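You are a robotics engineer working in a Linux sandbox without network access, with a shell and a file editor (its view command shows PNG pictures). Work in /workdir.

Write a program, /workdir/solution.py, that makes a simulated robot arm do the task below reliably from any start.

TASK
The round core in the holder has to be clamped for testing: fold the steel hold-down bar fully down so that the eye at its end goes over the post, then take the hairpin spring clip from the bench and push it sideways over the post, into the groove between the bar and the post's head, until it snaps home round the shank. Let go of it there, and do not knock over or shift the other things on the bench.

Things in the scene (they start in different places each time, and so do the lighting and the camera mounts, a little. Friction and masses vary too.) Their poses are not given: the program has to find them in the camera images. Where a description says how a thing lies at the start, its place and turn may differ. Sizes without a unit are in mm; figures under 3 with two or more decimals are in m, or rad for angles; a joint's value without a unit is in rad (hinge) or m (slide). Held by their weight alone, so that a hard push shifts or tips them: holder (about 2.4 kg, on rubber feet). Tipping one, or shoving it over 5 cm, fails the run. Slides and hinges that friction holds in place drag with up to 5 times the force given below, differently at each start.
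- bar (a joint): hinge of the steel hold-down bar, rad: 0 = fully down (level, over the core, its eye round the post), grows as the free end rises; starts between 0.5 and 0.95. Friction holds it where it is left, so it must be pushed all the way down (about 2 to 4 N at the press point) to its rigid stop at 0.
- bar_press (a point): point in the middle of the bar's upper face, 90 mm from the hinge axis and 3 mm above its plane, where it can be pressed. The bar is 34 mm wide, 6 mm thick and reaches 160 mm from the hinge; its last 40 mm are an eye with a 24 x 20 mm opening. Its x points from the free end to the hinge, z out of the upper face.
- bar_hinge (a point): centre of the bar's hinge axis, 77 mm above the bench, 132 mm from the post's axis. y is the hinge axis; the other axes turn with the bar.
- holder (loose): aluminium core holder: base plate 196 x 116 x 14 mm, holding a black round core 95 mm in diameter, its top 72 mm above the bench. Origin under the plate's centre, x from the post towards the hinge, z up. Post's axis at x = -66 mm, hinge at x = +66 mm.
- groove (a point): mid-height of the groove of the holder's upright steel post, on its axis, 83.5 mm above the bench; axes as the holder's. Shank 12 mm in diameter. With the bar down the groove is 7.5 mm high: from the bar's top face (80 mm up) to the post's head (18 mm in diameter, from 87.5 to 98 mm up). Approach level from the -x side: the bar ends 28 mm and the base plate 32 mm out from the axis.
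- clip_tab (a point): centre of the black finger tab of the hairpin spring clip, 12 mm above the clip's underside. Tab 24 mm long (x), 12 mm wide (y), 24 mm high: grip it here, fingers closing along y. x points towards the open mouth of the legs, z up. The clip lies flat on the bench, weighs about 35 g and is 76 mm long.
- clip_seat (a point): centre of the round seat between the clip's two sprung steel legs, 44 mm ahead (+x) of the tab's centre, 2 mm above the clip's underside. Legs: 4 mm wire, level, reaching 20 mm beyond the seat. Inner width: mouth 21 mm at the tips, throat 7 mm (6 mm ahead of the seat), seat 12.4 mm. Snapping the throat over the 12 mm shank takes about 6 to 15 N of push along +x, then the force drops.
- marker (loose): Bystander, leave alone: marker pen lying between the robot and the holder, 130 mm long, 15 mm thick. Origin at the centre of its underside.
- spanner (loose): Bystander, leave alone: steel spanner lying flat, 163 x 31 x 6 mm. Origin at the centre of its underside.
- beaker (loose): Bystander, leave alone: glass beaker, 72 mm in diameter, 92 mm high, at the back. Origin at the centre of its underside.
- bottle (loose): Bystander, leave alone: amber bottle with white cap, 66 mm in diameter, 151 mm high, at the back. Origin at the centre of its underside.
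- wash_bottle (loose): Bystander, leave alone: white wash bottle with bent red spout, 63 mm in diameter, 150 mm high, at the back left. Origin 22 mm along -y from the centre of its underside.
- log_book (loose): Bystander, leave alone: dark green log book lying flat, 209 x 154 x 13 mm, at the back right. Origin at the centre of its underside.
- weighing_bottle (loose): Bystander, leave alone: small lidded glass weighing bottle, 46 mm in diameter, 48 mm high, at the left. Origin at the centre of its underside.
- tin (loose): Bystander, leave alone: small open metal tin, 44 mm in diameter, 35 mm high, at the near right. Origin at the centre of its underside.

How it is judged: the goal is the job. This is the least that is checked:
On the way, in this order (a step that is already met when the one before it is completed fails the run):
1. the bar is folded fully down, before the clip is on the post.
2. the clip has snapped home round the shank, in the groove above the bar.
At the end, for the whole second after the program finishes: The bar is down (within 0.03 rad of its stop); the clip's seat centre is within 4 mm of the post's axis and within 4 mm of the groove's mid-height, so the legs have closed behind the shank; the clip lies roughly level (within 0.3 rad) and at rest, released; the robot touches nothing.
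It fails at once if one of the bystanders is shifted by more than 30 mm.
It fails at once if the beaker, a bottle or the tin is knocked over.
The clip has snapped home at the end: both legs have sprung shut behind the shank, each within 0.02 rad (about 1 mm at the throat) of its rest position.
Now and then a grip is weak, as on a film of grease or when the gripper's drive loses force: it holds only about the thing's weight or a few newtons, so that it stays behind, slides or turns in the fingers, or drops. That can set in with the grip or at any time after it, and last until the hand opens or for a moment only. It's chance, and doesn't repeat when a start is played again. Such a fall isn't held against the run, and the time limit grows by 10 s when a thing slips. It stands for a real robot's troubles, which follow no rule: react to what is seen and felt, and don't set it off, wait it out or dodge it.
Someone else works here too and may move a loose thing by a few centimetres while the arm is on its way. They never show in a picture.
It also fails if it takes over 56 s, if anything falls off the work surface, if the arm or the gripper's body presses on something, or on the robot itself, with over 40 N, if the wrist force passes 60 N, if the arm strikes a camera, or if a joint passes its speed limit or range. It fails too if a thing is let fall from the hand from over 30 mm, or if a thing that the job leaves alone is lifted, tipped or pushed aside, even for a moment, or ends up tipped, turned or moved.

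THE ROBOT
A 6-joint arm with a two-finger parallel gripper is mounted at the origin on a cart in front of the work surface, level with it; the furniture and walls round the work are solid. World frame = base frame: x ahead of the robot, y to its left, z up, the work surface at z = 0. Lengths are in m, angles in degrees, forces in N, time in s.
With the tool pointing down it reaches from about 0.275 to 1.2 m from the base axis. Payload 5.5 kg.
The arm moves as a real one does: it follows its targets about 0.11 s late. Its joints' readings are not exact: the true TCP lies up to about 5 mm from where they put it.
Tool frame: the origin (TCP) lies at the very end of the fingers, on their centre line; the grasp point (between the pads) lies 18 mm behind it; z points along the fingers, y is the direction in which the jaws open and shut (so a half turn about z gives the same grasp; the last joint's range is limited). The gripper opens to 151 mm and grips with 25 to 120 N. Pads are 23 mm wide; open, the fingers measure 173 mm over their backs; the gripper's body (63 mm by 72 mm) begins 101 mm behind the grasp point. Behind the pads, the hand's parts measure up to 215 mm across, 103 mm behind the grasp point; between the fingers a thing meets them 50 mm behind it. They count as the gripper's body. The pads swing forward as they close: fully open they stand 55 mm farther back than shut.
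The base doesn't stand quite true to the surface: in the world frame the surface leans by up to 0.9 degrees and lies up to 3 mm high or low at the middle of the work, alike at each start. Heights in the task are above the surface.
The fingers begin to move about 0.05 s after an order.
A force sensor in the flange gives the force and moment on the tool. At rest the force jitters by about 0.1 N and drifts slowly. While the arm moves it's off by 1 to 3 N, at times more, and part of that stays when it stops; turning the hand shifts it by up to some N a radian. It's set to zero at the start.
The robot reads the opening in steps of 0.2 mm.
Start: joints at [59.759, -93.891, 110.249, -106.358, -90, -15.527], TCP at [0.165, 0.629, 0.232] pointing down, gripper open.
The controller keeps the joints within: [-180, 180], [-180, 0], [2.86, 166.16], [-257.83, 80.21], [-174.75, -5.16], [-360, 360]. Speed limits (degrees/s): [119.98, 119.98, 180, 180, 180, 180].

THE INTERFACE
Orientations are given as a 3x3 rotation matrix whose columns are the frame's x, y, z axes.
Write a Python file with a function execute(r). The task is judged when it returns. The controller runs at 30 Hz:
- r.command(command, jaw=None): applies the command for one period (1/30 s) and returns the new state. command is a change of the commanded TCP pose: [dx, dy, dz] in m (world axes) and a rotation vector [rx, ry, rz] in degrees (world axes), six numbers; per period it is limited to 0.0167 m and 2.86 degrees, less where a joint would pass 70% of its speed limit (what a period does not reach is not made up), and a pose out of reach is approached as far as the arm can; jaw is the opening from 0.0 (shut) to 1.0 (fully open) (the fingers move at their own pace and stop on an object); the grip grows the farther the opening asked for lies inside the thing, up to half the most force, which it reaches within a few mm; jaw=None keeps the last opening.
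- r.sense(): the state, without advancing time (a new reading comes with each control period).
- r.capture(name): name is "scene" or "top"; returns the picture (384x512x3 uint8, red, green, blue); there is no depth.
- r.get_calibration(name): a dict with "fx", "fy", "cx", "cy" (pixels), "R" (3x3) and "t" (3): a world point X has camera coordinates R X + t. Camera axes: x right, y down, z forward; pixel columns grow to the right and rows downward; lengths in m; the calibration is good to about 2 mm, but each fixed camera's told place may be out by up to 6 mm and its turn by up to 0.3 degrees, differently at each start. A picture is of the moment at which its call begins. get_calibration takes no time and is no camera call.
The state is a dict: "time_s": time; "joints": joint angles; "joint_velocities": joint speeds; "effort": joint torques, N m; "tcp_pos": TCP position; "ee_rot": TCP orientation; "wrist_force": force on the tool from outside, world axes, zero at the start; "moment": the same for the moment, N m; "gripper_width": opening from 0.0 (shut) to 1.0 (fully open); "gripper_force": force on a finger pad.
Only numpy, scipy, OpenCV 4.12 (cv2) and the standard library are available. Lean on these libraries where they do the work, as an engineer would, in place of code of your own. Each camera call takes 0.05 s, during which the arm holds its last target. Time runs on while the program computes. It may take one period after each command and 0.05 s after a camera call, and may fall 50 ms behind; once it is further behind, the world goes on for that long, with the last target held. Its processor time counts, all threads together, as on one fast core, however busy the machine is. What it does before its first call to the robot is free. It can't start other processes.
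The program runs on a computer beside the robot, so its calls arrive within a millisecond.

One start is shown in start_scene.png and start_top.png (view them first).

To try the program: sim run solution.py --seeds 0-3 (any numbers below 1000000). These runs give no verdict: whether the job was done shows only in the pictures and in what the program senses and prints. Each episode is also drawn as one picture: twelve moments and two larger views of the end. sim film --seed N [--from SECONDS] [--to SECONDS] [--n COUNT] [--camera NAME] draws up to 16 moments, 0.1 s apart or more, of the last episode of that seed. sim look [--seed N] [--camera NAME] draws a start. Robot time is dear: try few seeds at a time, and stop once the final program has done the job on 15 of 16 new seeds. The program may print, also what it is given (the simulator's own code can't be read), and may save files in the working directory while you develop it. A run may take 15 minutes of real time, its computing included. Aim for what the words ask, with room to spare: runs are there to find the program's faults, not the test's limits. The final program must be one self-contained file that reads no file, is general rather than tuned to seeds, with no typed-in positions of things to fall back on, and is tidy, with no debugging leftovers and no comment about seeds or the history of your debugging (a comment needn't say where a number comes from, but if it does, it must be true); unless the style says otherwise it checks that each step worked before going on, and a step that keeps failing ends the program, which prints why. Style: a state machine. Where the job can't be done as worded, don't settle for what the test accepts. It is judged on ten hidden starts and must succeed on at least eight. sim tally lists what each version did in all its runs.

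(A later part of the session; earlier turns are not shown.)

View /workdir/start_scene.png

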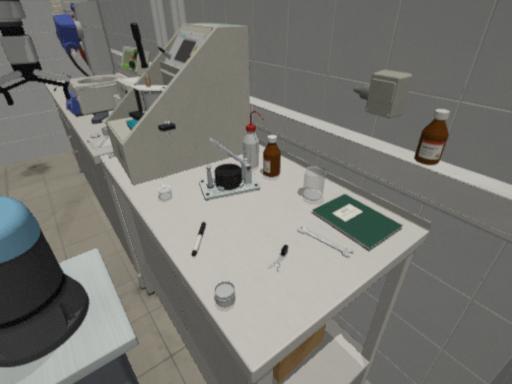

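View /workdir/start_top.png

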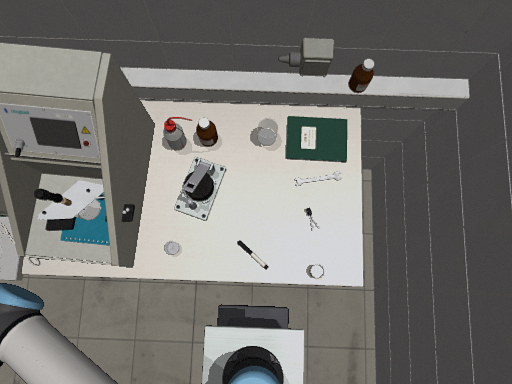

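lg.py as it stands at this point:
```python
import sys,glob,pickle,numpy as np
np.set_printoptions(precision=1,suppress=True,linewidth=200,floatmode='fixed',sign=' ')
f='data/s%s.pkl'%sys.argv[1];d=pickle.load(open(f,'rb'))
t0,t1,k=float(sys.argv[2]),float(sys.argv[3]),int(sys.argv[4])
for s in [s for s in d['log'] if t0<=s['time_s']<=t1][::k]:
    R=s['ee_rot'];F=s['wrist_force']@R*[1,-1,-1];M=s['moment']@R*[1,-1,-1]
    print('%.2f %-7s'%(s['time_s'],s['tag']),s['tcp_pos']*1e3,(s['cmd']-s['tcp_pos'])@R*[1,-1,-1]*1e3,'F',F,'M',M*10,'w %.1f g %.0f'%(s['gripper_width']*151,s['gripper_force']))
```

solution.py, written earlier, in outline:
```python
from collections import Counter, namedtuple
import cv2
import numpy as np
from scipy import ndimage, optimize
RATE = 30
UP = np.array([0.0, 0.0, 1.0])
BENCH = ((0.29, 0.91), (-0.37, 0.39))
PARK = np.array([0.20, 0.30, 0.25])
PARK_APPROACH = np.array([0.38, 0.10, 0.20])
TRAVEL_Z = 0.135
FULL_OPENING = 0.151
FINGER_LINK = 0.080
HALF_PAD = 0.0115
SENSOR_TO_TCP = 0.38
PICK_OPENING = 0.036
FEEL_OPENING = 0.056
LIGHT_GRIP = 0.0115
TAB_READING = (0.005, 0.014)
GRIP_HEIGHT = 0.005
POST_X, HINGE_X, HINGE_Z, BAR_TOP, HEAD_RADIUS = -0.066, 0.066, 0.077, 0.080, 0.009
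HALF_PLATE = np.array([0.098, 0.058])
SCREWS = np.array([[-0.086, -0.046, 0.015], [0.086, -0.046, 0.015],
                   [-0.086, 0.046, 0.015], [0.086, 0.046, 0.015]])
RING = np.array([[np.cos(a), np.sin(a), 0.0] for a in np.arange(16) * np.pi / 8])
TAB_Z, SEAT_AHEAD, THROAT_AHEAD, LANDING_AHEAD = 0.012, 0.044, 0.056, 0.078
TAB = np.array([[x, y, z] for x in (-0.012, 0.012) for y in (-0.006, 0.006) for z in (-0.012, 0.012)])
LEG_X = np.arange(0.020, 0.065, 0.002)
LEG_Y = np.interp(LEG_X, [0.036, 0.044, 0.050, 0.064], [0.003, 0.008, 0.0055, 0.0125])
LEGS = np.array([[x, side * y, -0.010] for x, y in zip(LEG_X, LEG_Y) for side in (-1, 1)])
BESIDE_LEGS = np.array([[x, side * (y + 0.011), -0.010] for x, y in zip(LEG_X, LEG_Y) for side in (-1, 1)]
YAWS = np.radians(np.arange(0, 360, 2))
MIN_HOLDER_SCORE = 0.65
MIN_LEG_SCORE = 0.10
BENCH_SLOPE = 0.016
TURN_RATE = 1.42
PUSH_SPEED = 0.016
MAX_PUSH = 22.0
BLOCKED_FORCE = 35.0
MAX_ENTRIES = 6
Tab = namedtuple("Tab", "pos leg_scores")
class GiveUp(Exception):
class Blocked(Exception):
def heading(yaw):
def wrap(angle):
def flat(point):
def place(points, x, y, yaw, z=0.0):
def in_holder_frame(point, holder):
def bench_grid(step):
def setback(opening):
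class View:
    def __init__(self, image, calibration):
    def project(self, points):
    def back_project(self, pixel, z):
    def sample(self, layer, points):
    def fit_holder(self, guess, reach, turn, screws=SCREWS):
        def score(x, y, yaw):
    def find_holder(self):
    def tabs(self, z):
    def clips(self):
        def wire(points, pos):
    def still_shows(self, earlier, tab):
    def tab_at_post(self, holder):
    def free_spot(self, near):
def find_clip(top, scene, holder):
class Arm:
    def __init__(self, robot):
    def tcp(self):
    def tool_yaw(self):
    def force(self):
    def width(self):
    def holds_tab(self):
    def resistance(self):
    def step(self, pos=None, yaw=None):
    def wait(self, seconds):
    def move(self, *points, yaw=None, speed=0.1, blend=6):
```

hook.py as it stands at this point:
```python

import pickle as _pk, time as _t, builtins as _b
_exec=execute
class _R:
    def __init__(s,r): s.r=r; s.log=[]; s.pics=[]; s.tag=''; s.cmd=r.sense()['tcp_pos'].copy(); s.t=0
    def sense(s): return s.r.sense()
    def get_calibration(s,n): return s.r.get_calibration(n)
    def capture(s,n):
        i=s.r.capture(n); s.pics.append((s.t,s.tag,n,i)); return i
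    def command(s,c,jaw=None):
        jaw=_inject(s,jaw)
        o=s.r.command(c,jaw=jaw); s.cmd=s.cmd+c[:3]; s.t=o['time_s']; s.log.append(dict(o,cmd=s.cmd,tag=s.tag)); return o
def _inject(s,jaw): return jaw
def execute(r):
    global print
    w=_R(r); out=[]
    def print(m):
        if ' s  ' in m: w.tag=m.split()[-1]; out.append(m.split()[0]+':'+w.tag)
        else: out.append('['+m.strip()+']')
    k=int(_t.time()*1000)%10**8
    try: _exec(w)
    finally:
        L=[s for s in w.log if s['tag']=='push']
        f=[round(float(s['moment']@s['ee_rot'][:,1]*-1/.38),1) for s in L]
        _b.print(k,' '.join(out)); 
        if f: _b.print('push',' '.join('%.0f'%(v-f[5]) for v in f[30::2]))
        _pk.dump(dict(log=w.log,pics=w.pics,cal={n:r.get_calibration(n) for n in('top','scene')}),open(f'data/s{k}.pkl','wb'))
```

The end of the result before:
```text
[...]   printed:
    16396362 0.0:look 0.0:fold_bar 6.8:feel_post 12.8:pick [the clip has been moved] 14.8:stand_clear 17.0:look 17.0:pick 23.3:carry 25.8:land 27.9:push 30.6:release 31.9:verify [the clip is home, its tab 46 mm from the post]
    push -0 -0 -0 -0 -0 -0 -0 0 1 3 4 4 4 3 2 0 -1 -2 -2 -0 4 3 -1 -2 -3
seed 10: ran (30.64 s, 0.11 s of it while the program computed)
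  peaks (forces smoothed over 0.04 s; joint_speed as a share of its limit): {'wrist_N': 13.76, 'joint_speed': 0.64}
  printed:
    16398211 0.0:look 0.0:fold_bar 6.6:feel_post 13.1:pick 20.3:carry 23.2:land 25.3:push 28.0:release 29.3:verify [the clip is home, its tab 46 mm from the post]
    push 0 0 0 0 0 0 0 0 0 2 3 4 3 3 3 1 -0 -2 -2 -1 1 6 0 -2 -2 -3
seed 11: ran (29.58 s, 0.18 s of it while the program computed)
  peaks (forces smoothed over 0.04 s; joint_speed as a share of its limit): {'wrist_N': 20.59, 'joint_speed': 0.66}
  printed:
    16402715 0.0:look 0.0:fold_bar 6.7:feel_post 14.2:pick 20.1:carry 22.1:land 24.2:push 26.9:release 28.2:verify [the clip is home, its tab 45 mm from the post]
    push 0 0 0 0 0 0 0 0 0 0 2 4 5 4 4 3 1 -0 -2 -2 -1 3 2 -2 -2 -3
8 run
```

```bash
cd /workdir; cat > mk.sh <<'E'
# usage: mk.sh state delay duration opening_mm
cat solution.py hook.py > d.py
cat >> d.py <<F

def _inject(s,jaw):
    if s.tag=='$1' and not hasattr(s,'t0'): s.t0=s.t+$2
    if hasattr(s,'t0') and s.t>=s.t0:
        if jaw>.02/.151: s.over=True
        if not hasattr(s,'over') and s.t<s.t0+$3: return $4/151
    return jaw
F
E
sh mk.sh push 0.3 99 12.0; sim run d.py --seeds 4-5 | grep -v drawn;  sh mk.sh carry 0.8 0.25 12.6; sim run d.py --seeds 6-7 | grep -v drawn
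```

```text
seed 4: ran (70.48 s, 0.41 s of it while the program computed)
  peaks (forces smoothed over 0.04 s; joint_speed as a share of its limit): {'wrist_N': 17.41, 'joint_speed': 0.5}
  printed:
    16513678 0.0:look 0.0:fold_bar 6.8:feel_post 14.0:pick 18.9:carry 20.4:land [the legs did not meet the bar at their height] 21.9:set_down 26.4:let_go 26.8:stand_clear 28.8:look 28.8:pick 34.8:carry 36.1:land 38.3:push [the clip did not snap home (push 1.5 N)] 40.7:set_down 45.8:let_go 46.2:stand_clear 48.5:look 48.5:pick [the clip stayed behind] 54.2:stand_clear 56.0:look 56.0:pick 61.6:carry 62.8:land 64.9:push 67.7:release 69.1:verify [the clip is home, its tab 47 mm from the post]
    push 0 0 0 0 0 0 0 0 0 0 0 2 1 1 1 1 1 1 1 1 1 1 0 0 0 0 0 0 0 0 0 0 0 0 0 0 0 0 0 0 0 0 0 0 0 0 0 2 3 4 4 4 3 1 -0 -2 -2 -1 1 6 0 -2 -3 -3
seed 5: stopped at 66.00 s: out of time (66.0 s, 0.32 s of it while the program computed)
  peaks (forces smoothed over 0.04 s; joint_speed as a share of its limit): {'wrist_N': 59.69, 'joint_speed': 0.55}
  printed:
    16513152 0.0:look 0.0:fold_bar 6.7:feel_post 13.4:pick [the clip stayed behind] 20.1:stand_clear 22.9:look 22.9:pick 30.3:carry 32.7:land 34.7:push [the clip did not snap home (push 1.6 N)] 37.3:set_down [the hand was blocked in 'set_down'] 41.9:stand_clear 43.8:look 43.8:carry 45.6:land [the legs did not meet the bar at their height] 48.1:set_down 52.5:let_go 52.9:stand_clear 54.8:look 54.8:pick 60.7:carry 61.9:land 64.0:push
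    push 0 0 0 0 -0 0 0 0 0 0 0 0 1 1 1 1 1 1 1 1 1 1 1 0 0 0 0 0 0 0 0 0 0 0 0 0 0 0 0 0 0 0 0 0 0 0 0 1 3 4 4 3
2 run
seed 6: stopped at 25.19 s: the force at the wrist passed 60 N (25.19 s, 0.18 s of it while the program computed)
  peaks (forces smoothed over 0.04 s; joint_speed as a share of its limit): {'wrist_N': 73.0, 'joint_speed': 0.5}
  printed:
    16727396 0.0:look 0.0:fold_bar 6.6:feel_post 13.4:pick 18.9:carry [the clip was lost on the way] 20.6:stand_clear 22.2:look 22.2:pick
seed 7: ran (38.95 s, 0.22 s of it while the program computed)
  peaks (forces smoothed over 0.04 s; joint_speed as a share of its limit): {'wrist_N': 21.63, 'joint_speed': 0.61}
  printed:
    16727568 0.0:look 0.0:fold_bar 6.7:feel_post 13.2:pick 19.4:carry [the clip was lost on the way] 21.6:stand_clear 23.4:look 23.4:pick 29.6:carry 31.4:land 33.5:push 36.3:release 37.6:verify [the clip is home, its tab 44 mm from the post]
    push 0 0 0 0 0 0 0 0 0 1 1 2 4 5 4 4 3 1 -0 -2 -2 -0 3 2 -1 -2 -2
2 run
```

```bash
cd /workdir; python3 lg.py 16513152 36.5 42.3 4; echo; python3 lg.py 16513678 18 22.2 4; cat > pc.py <<'E'
import sys,pickle,cv2,numpy as np
from solution import *
rows=[]
for a in sys.argv[1:]:
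    k,t=a.split(':');d=pickle.load(open(f'data/s{k}.pkl','rb'))
    P=[p for p in d['pics'] if p[1]=='look' and abs(p[0]-float(t))<.3][:2]
    V=[View(p[3],d['cal'][p[2]]) for p in P];h,_=V[0].find_holder();c=find_clip(*V,h);print(a,h,c)
    ctr=flat(c[0]) if c else flat(h)-.14*heading(h[2]);row=[]
    for p,v in zip(P,V):
        u,w=v.project(ctr).astype(int);im=cv2.resize(p[3][w-36:w+36,u-36:u+36,::-1],None,fx=6,fy=6,interpolation=cv2.INTER_CUBIC)
        if c:
            q=v.project(ctr+.075*heading(c[0][2]))-[u-36,w-36];cv2.circle(im,tuple(((q+.5)*6).astype(int).tolist()),4,(0,0,255),-1)
        cv2.putText(im,a,(5,20),0,.6,(0,0,255));row.append(im)
    rows.append(np.vstack(row))
cv2.imwrite('z.png',np.hstack(rows))
E
python3 pc.py 16727396:22.2 16727568:23.4 16513678:28.8 16513152:54.8; sim film --seed 6 --from 19.5 --to 25.2 --n 12
```

View /workdir/z.png

```text

18.00 pick    [569.3 -61.4   8.4] [-0.0 -0.0 -0.0] F [-4.8  7.1 -0.1] M [ 2.0  1.2 -1.0] w 24.6 g 0
18.13 pick    [569.2 -61.4   8.4] [ 0.0 -0.0 -0.0] F [-4.7  7.2 -0.2] M [ 2.0  1.1 -1.1] w 14.4 g 0
18.27 pick    [569.9 -61.7   9.0] [-0.5 -0.6 -0.6] F [-5.4  6.4  8.6] M [-0.8  5.9 -0.9] w 7.7 g 61
18.40 pick    [569.9 -61.7   9.0] [-0.5 -0.6 -0.6] F [-5.4  6.4  9.4] M [-0.5  5.0 -1.0] w 7.7 g 61
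18.53 pick    [569.9 -61.6   9.1] [-0.4 -0.6  1.4] F [-3.7  8.5  3.5] M [ 5.7 -0.6 -1.0] w 7.7 g 61
18.67 pick    [568.9 -61.3  13.2] [  0.2   0.3  10.2] F [-5.5  6.9 -1.8] M [ 2.0  1.2 -0.9] w 7.7 g 61
18.80 pick    [569.1 -61.3  26.9] [ 0.1  0.1  9.3] F [-4.2  6.8 -0.4] M [ 2.1  1.4 -1.1] w 7.7 g 61
18.93 carry   [569.5 -61.5  37.1] [-0.2 -0.2  6.1] F [-4.7  7.4 -0.0] M [ 2.3  1.0 -0.9] w 7.7 g 61
19.07 carry   [568.7 -61.2  49.1] [  0.3   0.4  22.8] F [-4.8  6.9 -3.2] M [ 2.0  1.4 -0.9] w 7.7 g 61
19.20 carry   [569.0 -61.3  80.6] [  0.1   0.1  24.7] F [-3.9  6.9 -0.1] M [ 2.0  1.2 -1.0] w 7.7 g 61
19.33 carry   [569.9 -61.6 108.3] [-1.5 -0.9  6.6] F [-3.7  7.1  2.8] M [ 2.0  1.2 -1.0] w 7.7 g 61
19.47 carry   [567.1 -57.7 114.8] [-12.6  -4.1   0.0] F [-2.8  7.5 -0.3] M [ 2.9 -1.8 -1.1] w 7.7 g 61
19.60 carry   [555.1 -40.3 114.9] [-26.5  -5.5  -0.1] F [-1.2  6.8  0.5] M [ 2.7 -2.3 -1.0] w 7.7 g 61
19.73 carry   [534.3  -9.4 114.9] [-31.7  -1.3  -0.1] F [-2.8  5.8 -1.2] M [ 2.1  0.3 -0.9] w 7.7 g 61
19.87 carry   [ 511.0   25.2  114.9] [-31.6   4.6  -0.1] F [-1.4  7.0 -0.0] M [ 2.0  0.7 -0.8] w 7.7 g 61
20.00 carry   [ 488.6   59.1  114.9] [-19.3  10.4  -0.0] F [-2.4  6.9  0.7] M [ 1.8  4.5 -0.6] w 7.7 g 61
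20.13 carry   [ 480.2   81.5  114.8] [-1.2  7.7  0.0] F [-2.6  8.1 -0.2] M [ 3.3  3.8 -0.6] w 7.7 g 61
20.27 carry   [ 485.3   88.1  114.9] [ 6.0  1.2 -0.0] F [-0.4  7.5 -0.1] M [ 3.2  1.0 -0.6] w 7.7 g 61
20.40 carry   [ 490.9   87.3  114.9] [ 0.5  0.0 -0.1] F [ 0.2  6.7 -0.3] M [ 1.9 -0.7 -0.7] w 7.7 g 61
20.58 land    [ 491.3   87.2  114.8] [ 0.0  0.0  0.0] F [-0.5  6.5 -0.1] M [ 1.8  0.2 -0.7] w 7.7 g 61
20.72 land    [ 491.4   87.2  114.4] [-0.0 -0.0 -2.1] F [-0.5  6.2  0.4] M [ 1.7  0.1 -0.7] w 7.7 g 61
20.85 land    [ 491.4   87.2  111.5] [-0.0 -0.0 -2.5] F [-0.6  6.0  0.1] M [ 1.6  0.4 -0.6] w 7.7 g 61
20.98 land    [ 491.4   87.2  108.2] [ 0.0  0.0 -2.5] F [-0.6  6.4 -0.1] M [ 1.7  0.4 -0.7] w 7.7 g 61
21.12 land    [ 491.3   87.2  104.9] [ 0.0 -0.0 -2.5] F [-0.8  6.4 -0.1] M [ 1.9  0.3 -0.7] w 7.7 g 61
21.25 land    [ 491.3   87.2  101.5] [ 0.0  0.0 -2.5] F [-0.7  6.3  0.3] M [ 1.6  0.3 -0.6] w 7.7 g 61
21.38 land    [ 491.4   87.2   98.2] [ 0.0  0.0 -2.5] F [-0.3  6.5  0.1] M [ 1.7  0.2 -0.7] w 7.7 g 61
21.52 land    [ 491.4   87.2   94.9] [-0.0 -0.0 -1.7] F [-1.8  6.6  5.4] M [ 1.5  0.1 -0.7] w 7.1 g 66
21.65 land    [ 492.0   87.1   93.9] [-0.6 -0.1 -1.0] F [-2.5  6.5 10.1] M [ 1.4  1.8 -0.6] w 7.1 g 66
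21.78 land    [ 492.2   87.0   93.5] [-0.9 -0.1 -1.5] F [-2.6  6.5 11.8] M [ 1.5  1.5 -0.6] w 7.1 g 67
21.92 land    [ 492.3   87.0   94.1] [-1.0 -0.1  0.7] F [ 0.5  6.4  7.3] M [ 1.9 -8.4 -0.7] w 7.1 g 66
22.05 set_down [ 491.7   87.1   95.2] [-2.2 -0.1 -0.4] F [ 0.5  7.0  3.1] M [ 1.8 -4.4 -0.7] w 7.1 g 65
22.18 set_down [ 488.5   88.1   95.2] [-5.5 -0.0 -0.3] F [ 0.8  7.1  2.6] M [ 1.8 -4.9 -0.7] w 7.1 g 65
picture: /workdir/pics/part_0_6.png
Traceback (most recent call last):
  File "/workdir/lg.py", line 3, in <module>
    f='data/s%s.pkl'%sys.argv[1];d=pickle.load(open(f,'rb'))
                                               ~~~~^^^^^^^^
FileNotFoundError: [Errno 2] No such file or directory: 'data/s16513152.pkl'
Traceback (most recent call last):
  File "/workdir/pc.py", line 5, in <module>
    k,t=a.split(':');d=pickle.load(open(f'data/s{k}.pkl','rb'))
                                   ~~~~^^^^^^^^^^^^^^^^^^^^^^^
FileNotFoundError: [Errno 2] No such file or directory: 'data/s16727396.pkl'
```

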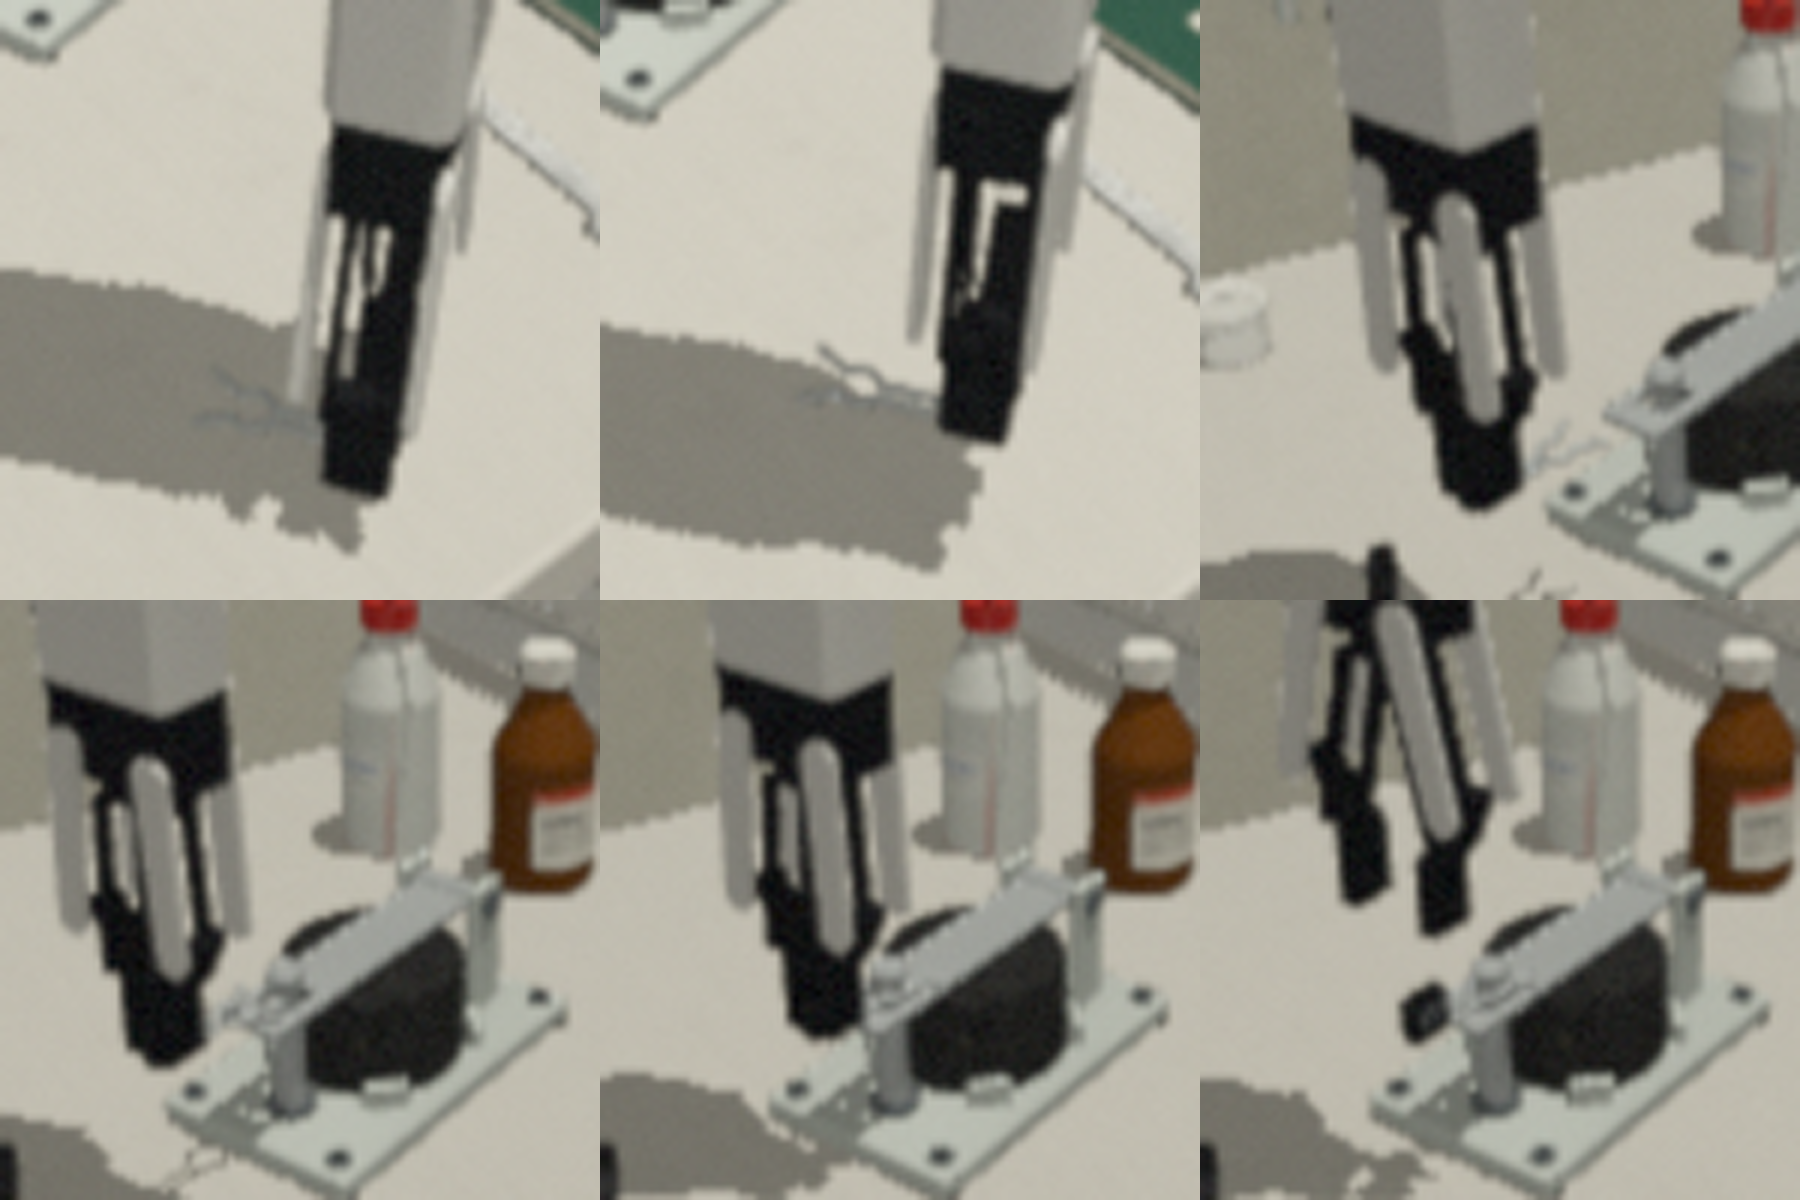

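View /workdir/pics/part_0_6.png

```bash
cd /workdir; ls -la data | tail -5; sim film --seed 5 --from 37 --to 42.5 --n 12;  sim film --seed 4 --from 19 --to 27 --n 12; python3 pc.py 16727568:23.4 16513678:28.8 16513678:48.5 16513678:56; python3 lg.py 16513678 38 47 6
```

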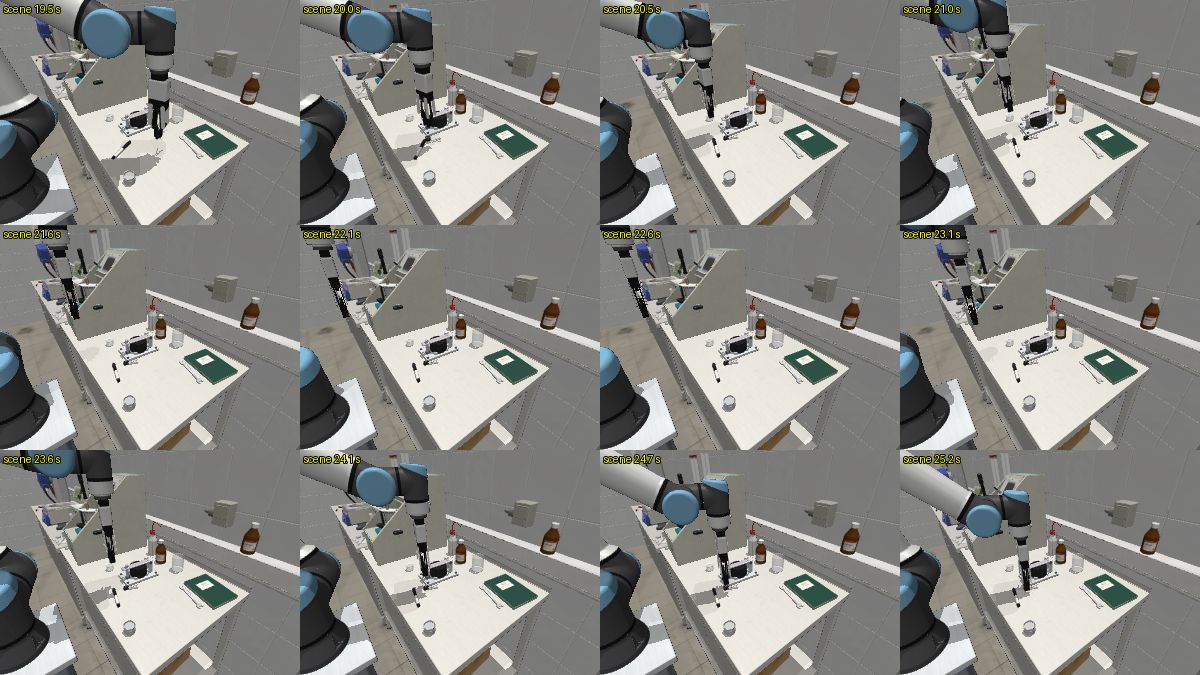

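```text
-rw-r--r-- 1 agent agent  7061402 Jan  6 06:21 s16396362.pkl
-rw-r--r-- 1 agent agent  5250569 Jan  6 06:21 s16398211.pkl
-rw-r--r-- 1 agent agent  5229678 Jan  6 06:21 s16402715.pkl
-rw-r--r-- 1 agent agent 13046641 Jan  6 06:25 s16513678.pkl
-rw-r--r-- 1 agent agent  7757550 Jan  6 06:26 s16727568.pkl
picture: /workdir/pics/part_1_5.png
picture: /workdir/pics/part_2_4.png
16727568:23.4 [ 0.62211054  0.22629185 -0.18123927] (array([ 0.53755126, -0.02552848,  0.76794487]), array([ 0.53407678, -0.02558573,  0.012     ]))
16513678:28.8 [ 0.62069956  0.04983986 -0.30518509] (array([ 0.40704347, -0.03215654,  5.96902604]), array([ 0.40986351, -0.03153222,  0.012     ]))
16513678:48.5 [ 0.62070599  0.04984609 -0.30504674] (array([0.38828314, 0.12000859, 6.00393263]), array([0.38876871, 0.12152157, 0.012     ]))
16513678:56 [ 0.62070012  0.04983573 -0.30519524] (array([0.38752116, 0.11905225, 6.00393263]), array([0.38909545, 0.1212249 , 0.012     ]))
38.02 land    [ 491.3   87.2   89.0] [ 0.0  0.0 -0.7] F [-0.7  6.1  0.2] M [ 1.6  0.5 -0.6] w 7.7 g 61
38.22 land    [ 491.4   87.2   89.9] [-0.0 -0.0  0.3] F [-0.3  6.1  0.1] M [ 1.6  0.1 -0.6] w 7.7 g 61
38.42 push    [ 491.3   87.2   90.3] [ 0.0 -0.0  0.0] F [-0.2  6.1 -0.2] M [ 1.6  0.1 -0.6] w 7.7 g 61
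38.62 push    [ 492.0   87.0   90.3] [ 1.5  0.0  0.0] F [-0.5  5.8 -0.2] M [ 1.7  0.4 -0.6] w 7.7 g 61
38.82 push    [ 494.9   86.1   90.3] [ 1.7 -0.0  0.0] F [-1.3  6.1 -0.8] M [ 1.8  0.5 -0.7] w 11.9 g 0
39.02 push    [ 497.9   85.1   90.3] [ 1.7 -0.0  0.0] F [-0.7  6.4 -0.3] M [ 1.7  0.2 -0.7] w 11.9 g 0
39.22 push    [ 501.0   84.2   90.3] [ 1.7 -0.0  0.0] F [-1.0  6.4 -0.1] M [ 1.6  0.4 -0.6] w 11.9 g 0
39.42 push    [ 504.0   83.2   90.3] [ 1.7 -0.0  0.0] F [-0.8  6.3  0.3] M [ 1.8  0.2 -0.6] w 11.9 g 0
39.62 push    [ 507.1   82.3   90.3] [ 1.7 -0.0  0.0] F [-0.3  6.8 -0.2] M [ 1.8  0.2 -0.8] w 11.9 g 0
39.82 push    [ 510.1   81.3   90.3] [ 1.7 -0.0  0.0] F [-1.0  6.6 -0.2] M [ 1.6  0.3 -0.6] w 11.9 g 0
40.02 push    [ 513.2   80.3   90.3] [ 1.7  0.0  0.0] F [-1.2  6.0  0.1] M [ 0.5  1.3 -0.8] w 11.9 g 1
40.22 push    [ 516.1   79.4   90.2] [ 1.8  0.0  0.1] F [-2.1  6.0  0.0] M [ 0.7  5.0 -0.8] w 11.9 g 1
40.42 push    [ 519.1   78.4   90.3] [ 1.8  0.0  0.1] F [-1.9  6.1 -0.1] M [ 0.7  4.6 -0.7] w 11.9 g 1
40.62 push    [ 522.2   77.5   90.3] [ 1.8  0.0  0.1] F [-1.4  6.2 -0.1] M [ 1.1  3.8 -0.8] w 11.9 g 1
40.82 set_down [ 522.6   77.4   90.3] [-2.5 -0.0  0.0] F [-0.4  6.0 -0.4] M [ 1.7 -0.1 -0.5] w 11.9 g 0
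41.02 set_down [ 515.5   79.6   90.4] [-5.8  0.0  0.0] F [-0.4  6.4 -0.1] M [ 1.7 -0.2 -0.6] w 11.9 g 0
41.22 set_down [ 504.5   83.1   90.3] [-5.9 -0.0  0.0] F [-0.1  5.9 -0.9] M [ 1.6 -0.1 -0.7] w 11.9 g 0
41.42 set_down [ 493.4   86.6   90.4] [-5.9 -0.0  0.0] F [-0.3  6.3 -0.3] M [ 1.5 -0.0 -0.6] w 11.9 g 0
41.62 set_down [ 482.3   90.1   90.4] [-5.9 -0.0  0.0] F [-0.5  6.3 -0.3] M [ 1.8 -0.1 -0.5] w 11.9 g 0
41.82 set_down [ 471.2   93.6   90.4] [-5.9 -0.0 -0.0] F [-0.4  7.2 -0.3] M [ 1.8  0.0 -0.8] w 11.9 g 0
42.02 set_down [ 462.2   96.4   90.3] [-0.5 -1.0  0.0] F [-1.1  6.6  0.2] M [ 1.8  1.1 -0.6] w 11.9 g 0
42.22 set_down [ 466.8   84.2   90.3] [ 14.8 -16.1   0.1] F [-2.0  8.0 -0.1] M [ 4.3  2.6 -0.7] w 11.9 g 0
42.42 set_down [ 490.4   34.9   90.4] [ 23.6 -26.0  -0.1] F [-1.1  6.8 -0.3] M [ 2.4  0.6 -0.7] w 11.9 g 0
42.62 set_down [519.8 -27.3  90.5] [ 22.6 -25.0  -1.8] F [-0.6  5.0  0.6] M [ 1.6  0.2 -0.6] w 11.9 g 0
42.82 set_down [542.8 -76.4  84.4] [ 8.4 -9.4 -4.7] F [ 1.5  4.3  0.2] M [-1.0 -2.2 -0.6] w 11.9 g 0
43.02 set_down [548.2 -88.7  77.2] [ 0.3 -0.2 -0.3] F [-0.3  6.2 -0.4] M [ 1.4 -0.1 -0.7] w 11.9 g 0
43.22 set_down [548.5 -88.9  76.8] [ 0.0  0.0 -0.8] F [-0.6  6.4 -0.0] M [ 1.7  0.3 -0.5] w 11.9 g 0
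43.42 set_down [548.5 -88.9  73.6] [-0.0  0.0 -2.6] F [-0.8  6.2  0.6] M [ 1.6  0.3 -0.6] w 11.9 g 0
43.62 set_down [548.5 -88.9  68.6] [ 0.0 -0.0 -2.6] F [-0.5  6.4  0.2] M [ 1.6  0.1 -0.6] w 11.9 g 0
43.82 set_down [548.5 -88.9  63.6] [ 0.0 -0.0 -2.5] F [ 0.2  6.9  0.2] M [ 1.7  0.1 -0.6] w 11.9 g 0
44.02 set_down [548.5 -88.9  58.6] [ 0.0 -0.0 -2.5] F [-0.4  6.4  0.2] M [ 1.7  0.2 -0.7] w 11.9 g 0
44.22 set_down [548.5 -88.9  53.6] [ 0.0 -0.0 -2.5] F [-0.6  6.2 -0.2] M [ 1.6  0.2 -0.7] w 11.9 g 0
44.42 set_down [548.5 -88.9  48.6] [ 0.0 -0.0 -2.6] F [-0.6  6.5 -0.1] M [ 1.6  0.2 -0.6] w 11.9 g 0
44.62 set_down [548.5 -88.9  43.6] [ 0.0 -0.0 -2.6] F [-0.3  6.5  0.2] M [ 1.6  0.2 -0.7] w 11.9 g 0
44.82 set_down [548.5 -88.9  38.6] [ 0.0 -0.0 -2.5] F [-0.7  6.6 -0.0] M [ 1.7  0.2 -0.7] w 11.9 g 0
45.02 set_down [548.4 -88.9  33.7] [-0.9 -0.0 -1.3] F [-0.6  6.4 -0.2] M [ 1.7 -0.0 -0.7] w 11.9 g 0
45.22 set_down [543.8 -87.5  31.2] [-5.5  0.0 -1.6] F [-0.2  6.2  0.3] M [ 1.5 -0.5 -0.4] w 11.9 g 0
45.42 set_down [533.4 -84.2  27.8] [-5.3  0.0 -2.5] F [-0.3  6.5  0.2] M [ 1.7  0.3 -0.7] w 11.9 g 0
45.62 set_down [524.2 -81.3  21.6] [-4.5  0.0 -4.1] F [-0.2  6.8  0.1] M [ 1.7  0.1 -0.6] w 11.9 g 0
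45.82 set_down [516.7 -78.9  14.4] [-1.7 -0.0 -1.6] F [-0.4  6.2  0.3] M [ 1.6  0.8 -0.5] w 11.9 g 0
46.02 let_go  [515.1 -78.4  12.8] [ 0.0 -0.0  0.0] F [-0.5  6.1  0.1] M [ 1.7  0.3 -0.6] w 18.4 g 0
46.22 let_go  [515.1 -78.4  12.8] [ 0.0 -0.0  0.0] F [-0.2  6.3  0.1] M [ 1.6  0.1 -0.6] w 36.1 g 0
46.42 stand_clear [514.7 -78.2  17.9] [ 0.5 -0.1 14.8] F [-0.3  6.5 -2.7] M [ 1.7  0.1 -0.6] w 36.1 g 0
46.62 stand_clear [514.8 -78.2  60.7] [-0.4  0.5 34.9] F [-0.6  6.3 -1.6] M [ 1.6  0.2 -0.5] w 36.1 g 0
46.82 stand_clear [508.7 -69.4 124.3] [-16.3  11.1  24.5] F [ 1.5  6.9  0.1] M [-0.2 -2.6 -0.6] w 36.1 g 0
```

View /workdir/pics/part_1_5.png

View /workdir/z.png

```bash
cd /workdir; sim film --seed 6 --from 22.2 --to 22.3 --n 1 --camera top; sim film --seed 5 --from 41.7 --to 41.8 --n 1; python3 -c "
import pickle,cv2,numpy as np
o=[]
for k in (16513678,16330914):
  d=pickle.load(open(f'data/s{k}.pkl','rb'))
  o+=[cv2.resize(p[3][130:230,170:270,::-1],None,fx=5,fy=5,interpolation=cv2.INTER_CUBIC) for p in d['pics'] if p[1]=='carry'][:2]
cv2.imwrite('z2.png',np.hstack(o))"; python3 lg.py 16330914 20.4 22.8 4
```

View /workdir/z2.png

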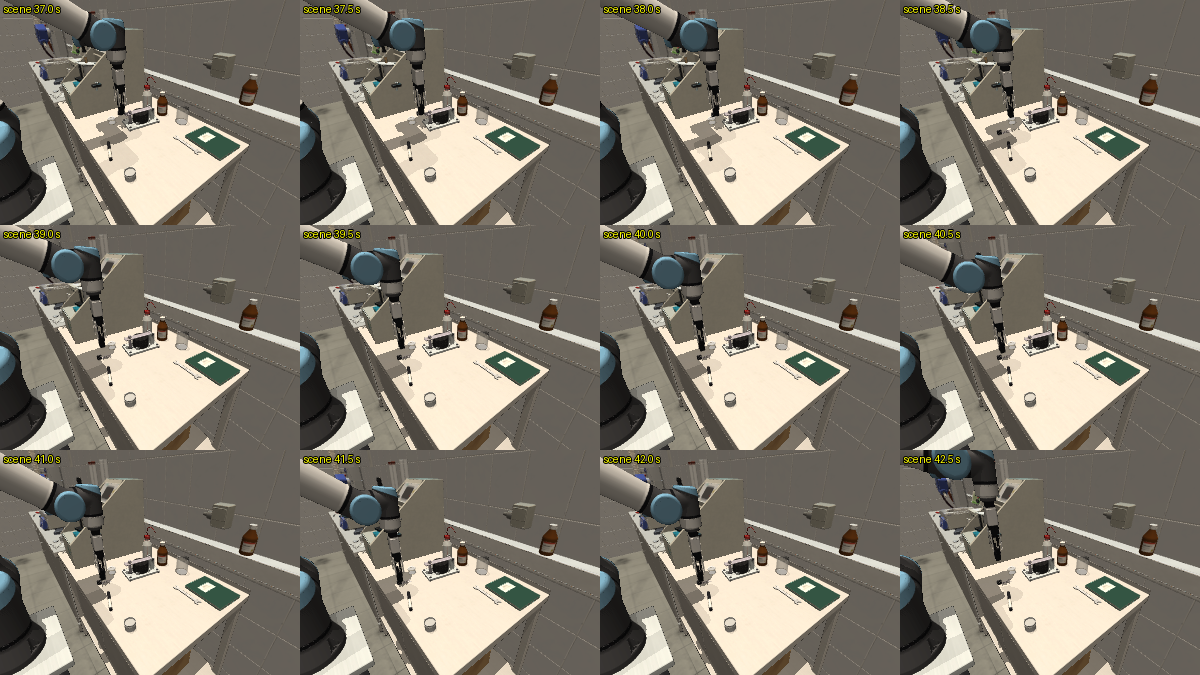

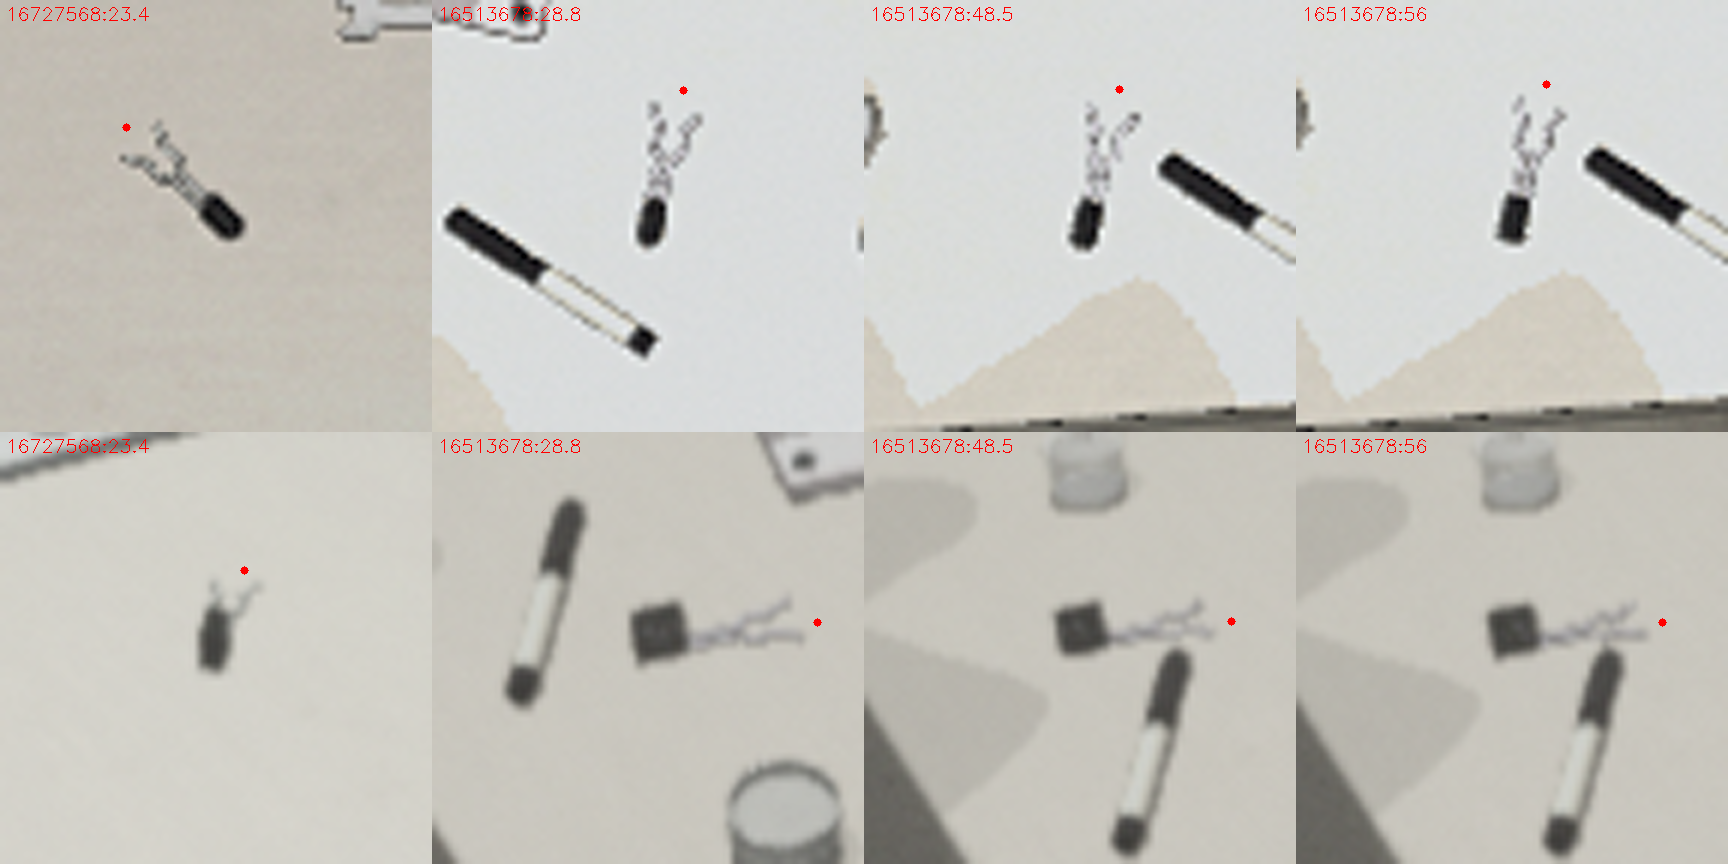

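```text
picture: /workdir/pics/part_3_6.png
picture: /workdir/pics/part_4_5.png
20.43 carry   [ 489.2   87.7  114.9] [ 2.2  0.2 -0.1] F [ 1.3  6.3 -0.4] M [ 2.1 -2.0 -0.5] w 7.7 g 61
20.61 land    [ 491.3   87.2  114.8] [ 0.1  0.0  0.0] F [-0.8  6.3 -0.2] M [ 1.7  0.2 -0.7] w 7.7 g 61
20.74 land    [ 491.3   87.2  114.8] [ 0.0  0.0 -0.8] F [-0.9  6.2 -0.2] M [ 1.7  0.5 -0.6] w 7.7 g 61
20.88 land    [ 491.4   87.2  113.1] [-0.1 -0.0 -2.5] F [-0.7  6.3  0.1] M [ 1.7  0.3 -0.7] w 7.7 g 61
21.01 land    [ 491.4   87.2  109.9] [ 0.0 -0.0 -2.5] F [-1.0  6.4 -0.4] M [ 1.7  0.4 -0.8] w 7.7 g 61
21.14 land    [ 491.3   87.2  106.5] [ 0.0  0.0 -2.5] F [-0.8  6.5  0.2] M [ 1.7  0.4 -0.6] w 7.7 g 61
21.27 land    [ 491.3   87.2  103.2] [ 0.0  0.0 -2.5] F [-0.8  6.6  0.0] M [ 1.5  0.1 -0.6] w 7.7 g 61
21.41 land    [ 491.3   87.2   99.9] [ 0.0  0.0 -2.5] F [-0.4  6.6 -0.1] M [ 1.8  0.2 -0.6] w 7.7 g 61
21.54 land    [ 491.4   87.2   96.5] [ 0.0  0.0 -2.5] F [-1.0  6.4 -0.1] M [ 1.7  0.3 -0.6] w 7.7 g 61
21.68 land    [ 491.3   87.2   93.6] [ 0.1  0.0 -0.4] F [-0.5  6.6 -0.1] M [ 1.7  0.2 -0.6] w 7.7 g 61
21.81 land    [ 491.3   87.2   93.0] [ 0.1  0.0 -0.5] F [-0.5  6.5  0.5] M [ 1.7  0.2 -0.6] w 7.7 g 61
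21.94 land    [ 491.4   87.2   92.2] [ 0.0  0.0 -0.7] F [-0.6  6.4  0.4] M [ 1.7  0.2 -0.7] w 7.7 g 61
22.07 land    [ 491.3   87.2   91.3] [ 0.0  0.0 -0.7] F [-0.3  6.5  0.1] M [ 1.6  0.2 -0.6] w 7.7 g 61
22.21 land    [ 491.3   87.2   90.4] [ 0.0  0.0 -0.7] F [-0.3  6.7 -0.2] M [ 1.7  0.2 -0.6] w 7.7 g 61
22.34 land    [ 491.3   87.2   89.4] [ 0.0  0.0 -0.7] F [-0.2  6.7 -0.1] M [ 1.8  0.3 -0.7] w 7.7 g 61
22.48 land    [ 491.5   87.2   88.6] [-0.1 -0.0  1.7] F [-1.0  6.7  2.8] M [ 1.7  0.6 -0.8] w 7.7 g 61
22.61 land    [ 491.4   87.2   90.0] [-0.0 -0.0  0.3] F [-0.2  6.5 -0.2] M [ 1.7  0.1 -0.7] w 7.7 g 61
22.74 push    [ 491.4   87.2   90.3] [ 0.0  0.0  0.1] F [-0.5  6.4 -0.2] M [ 1.7  0.2 -0.7] w 7.7 g 61
```

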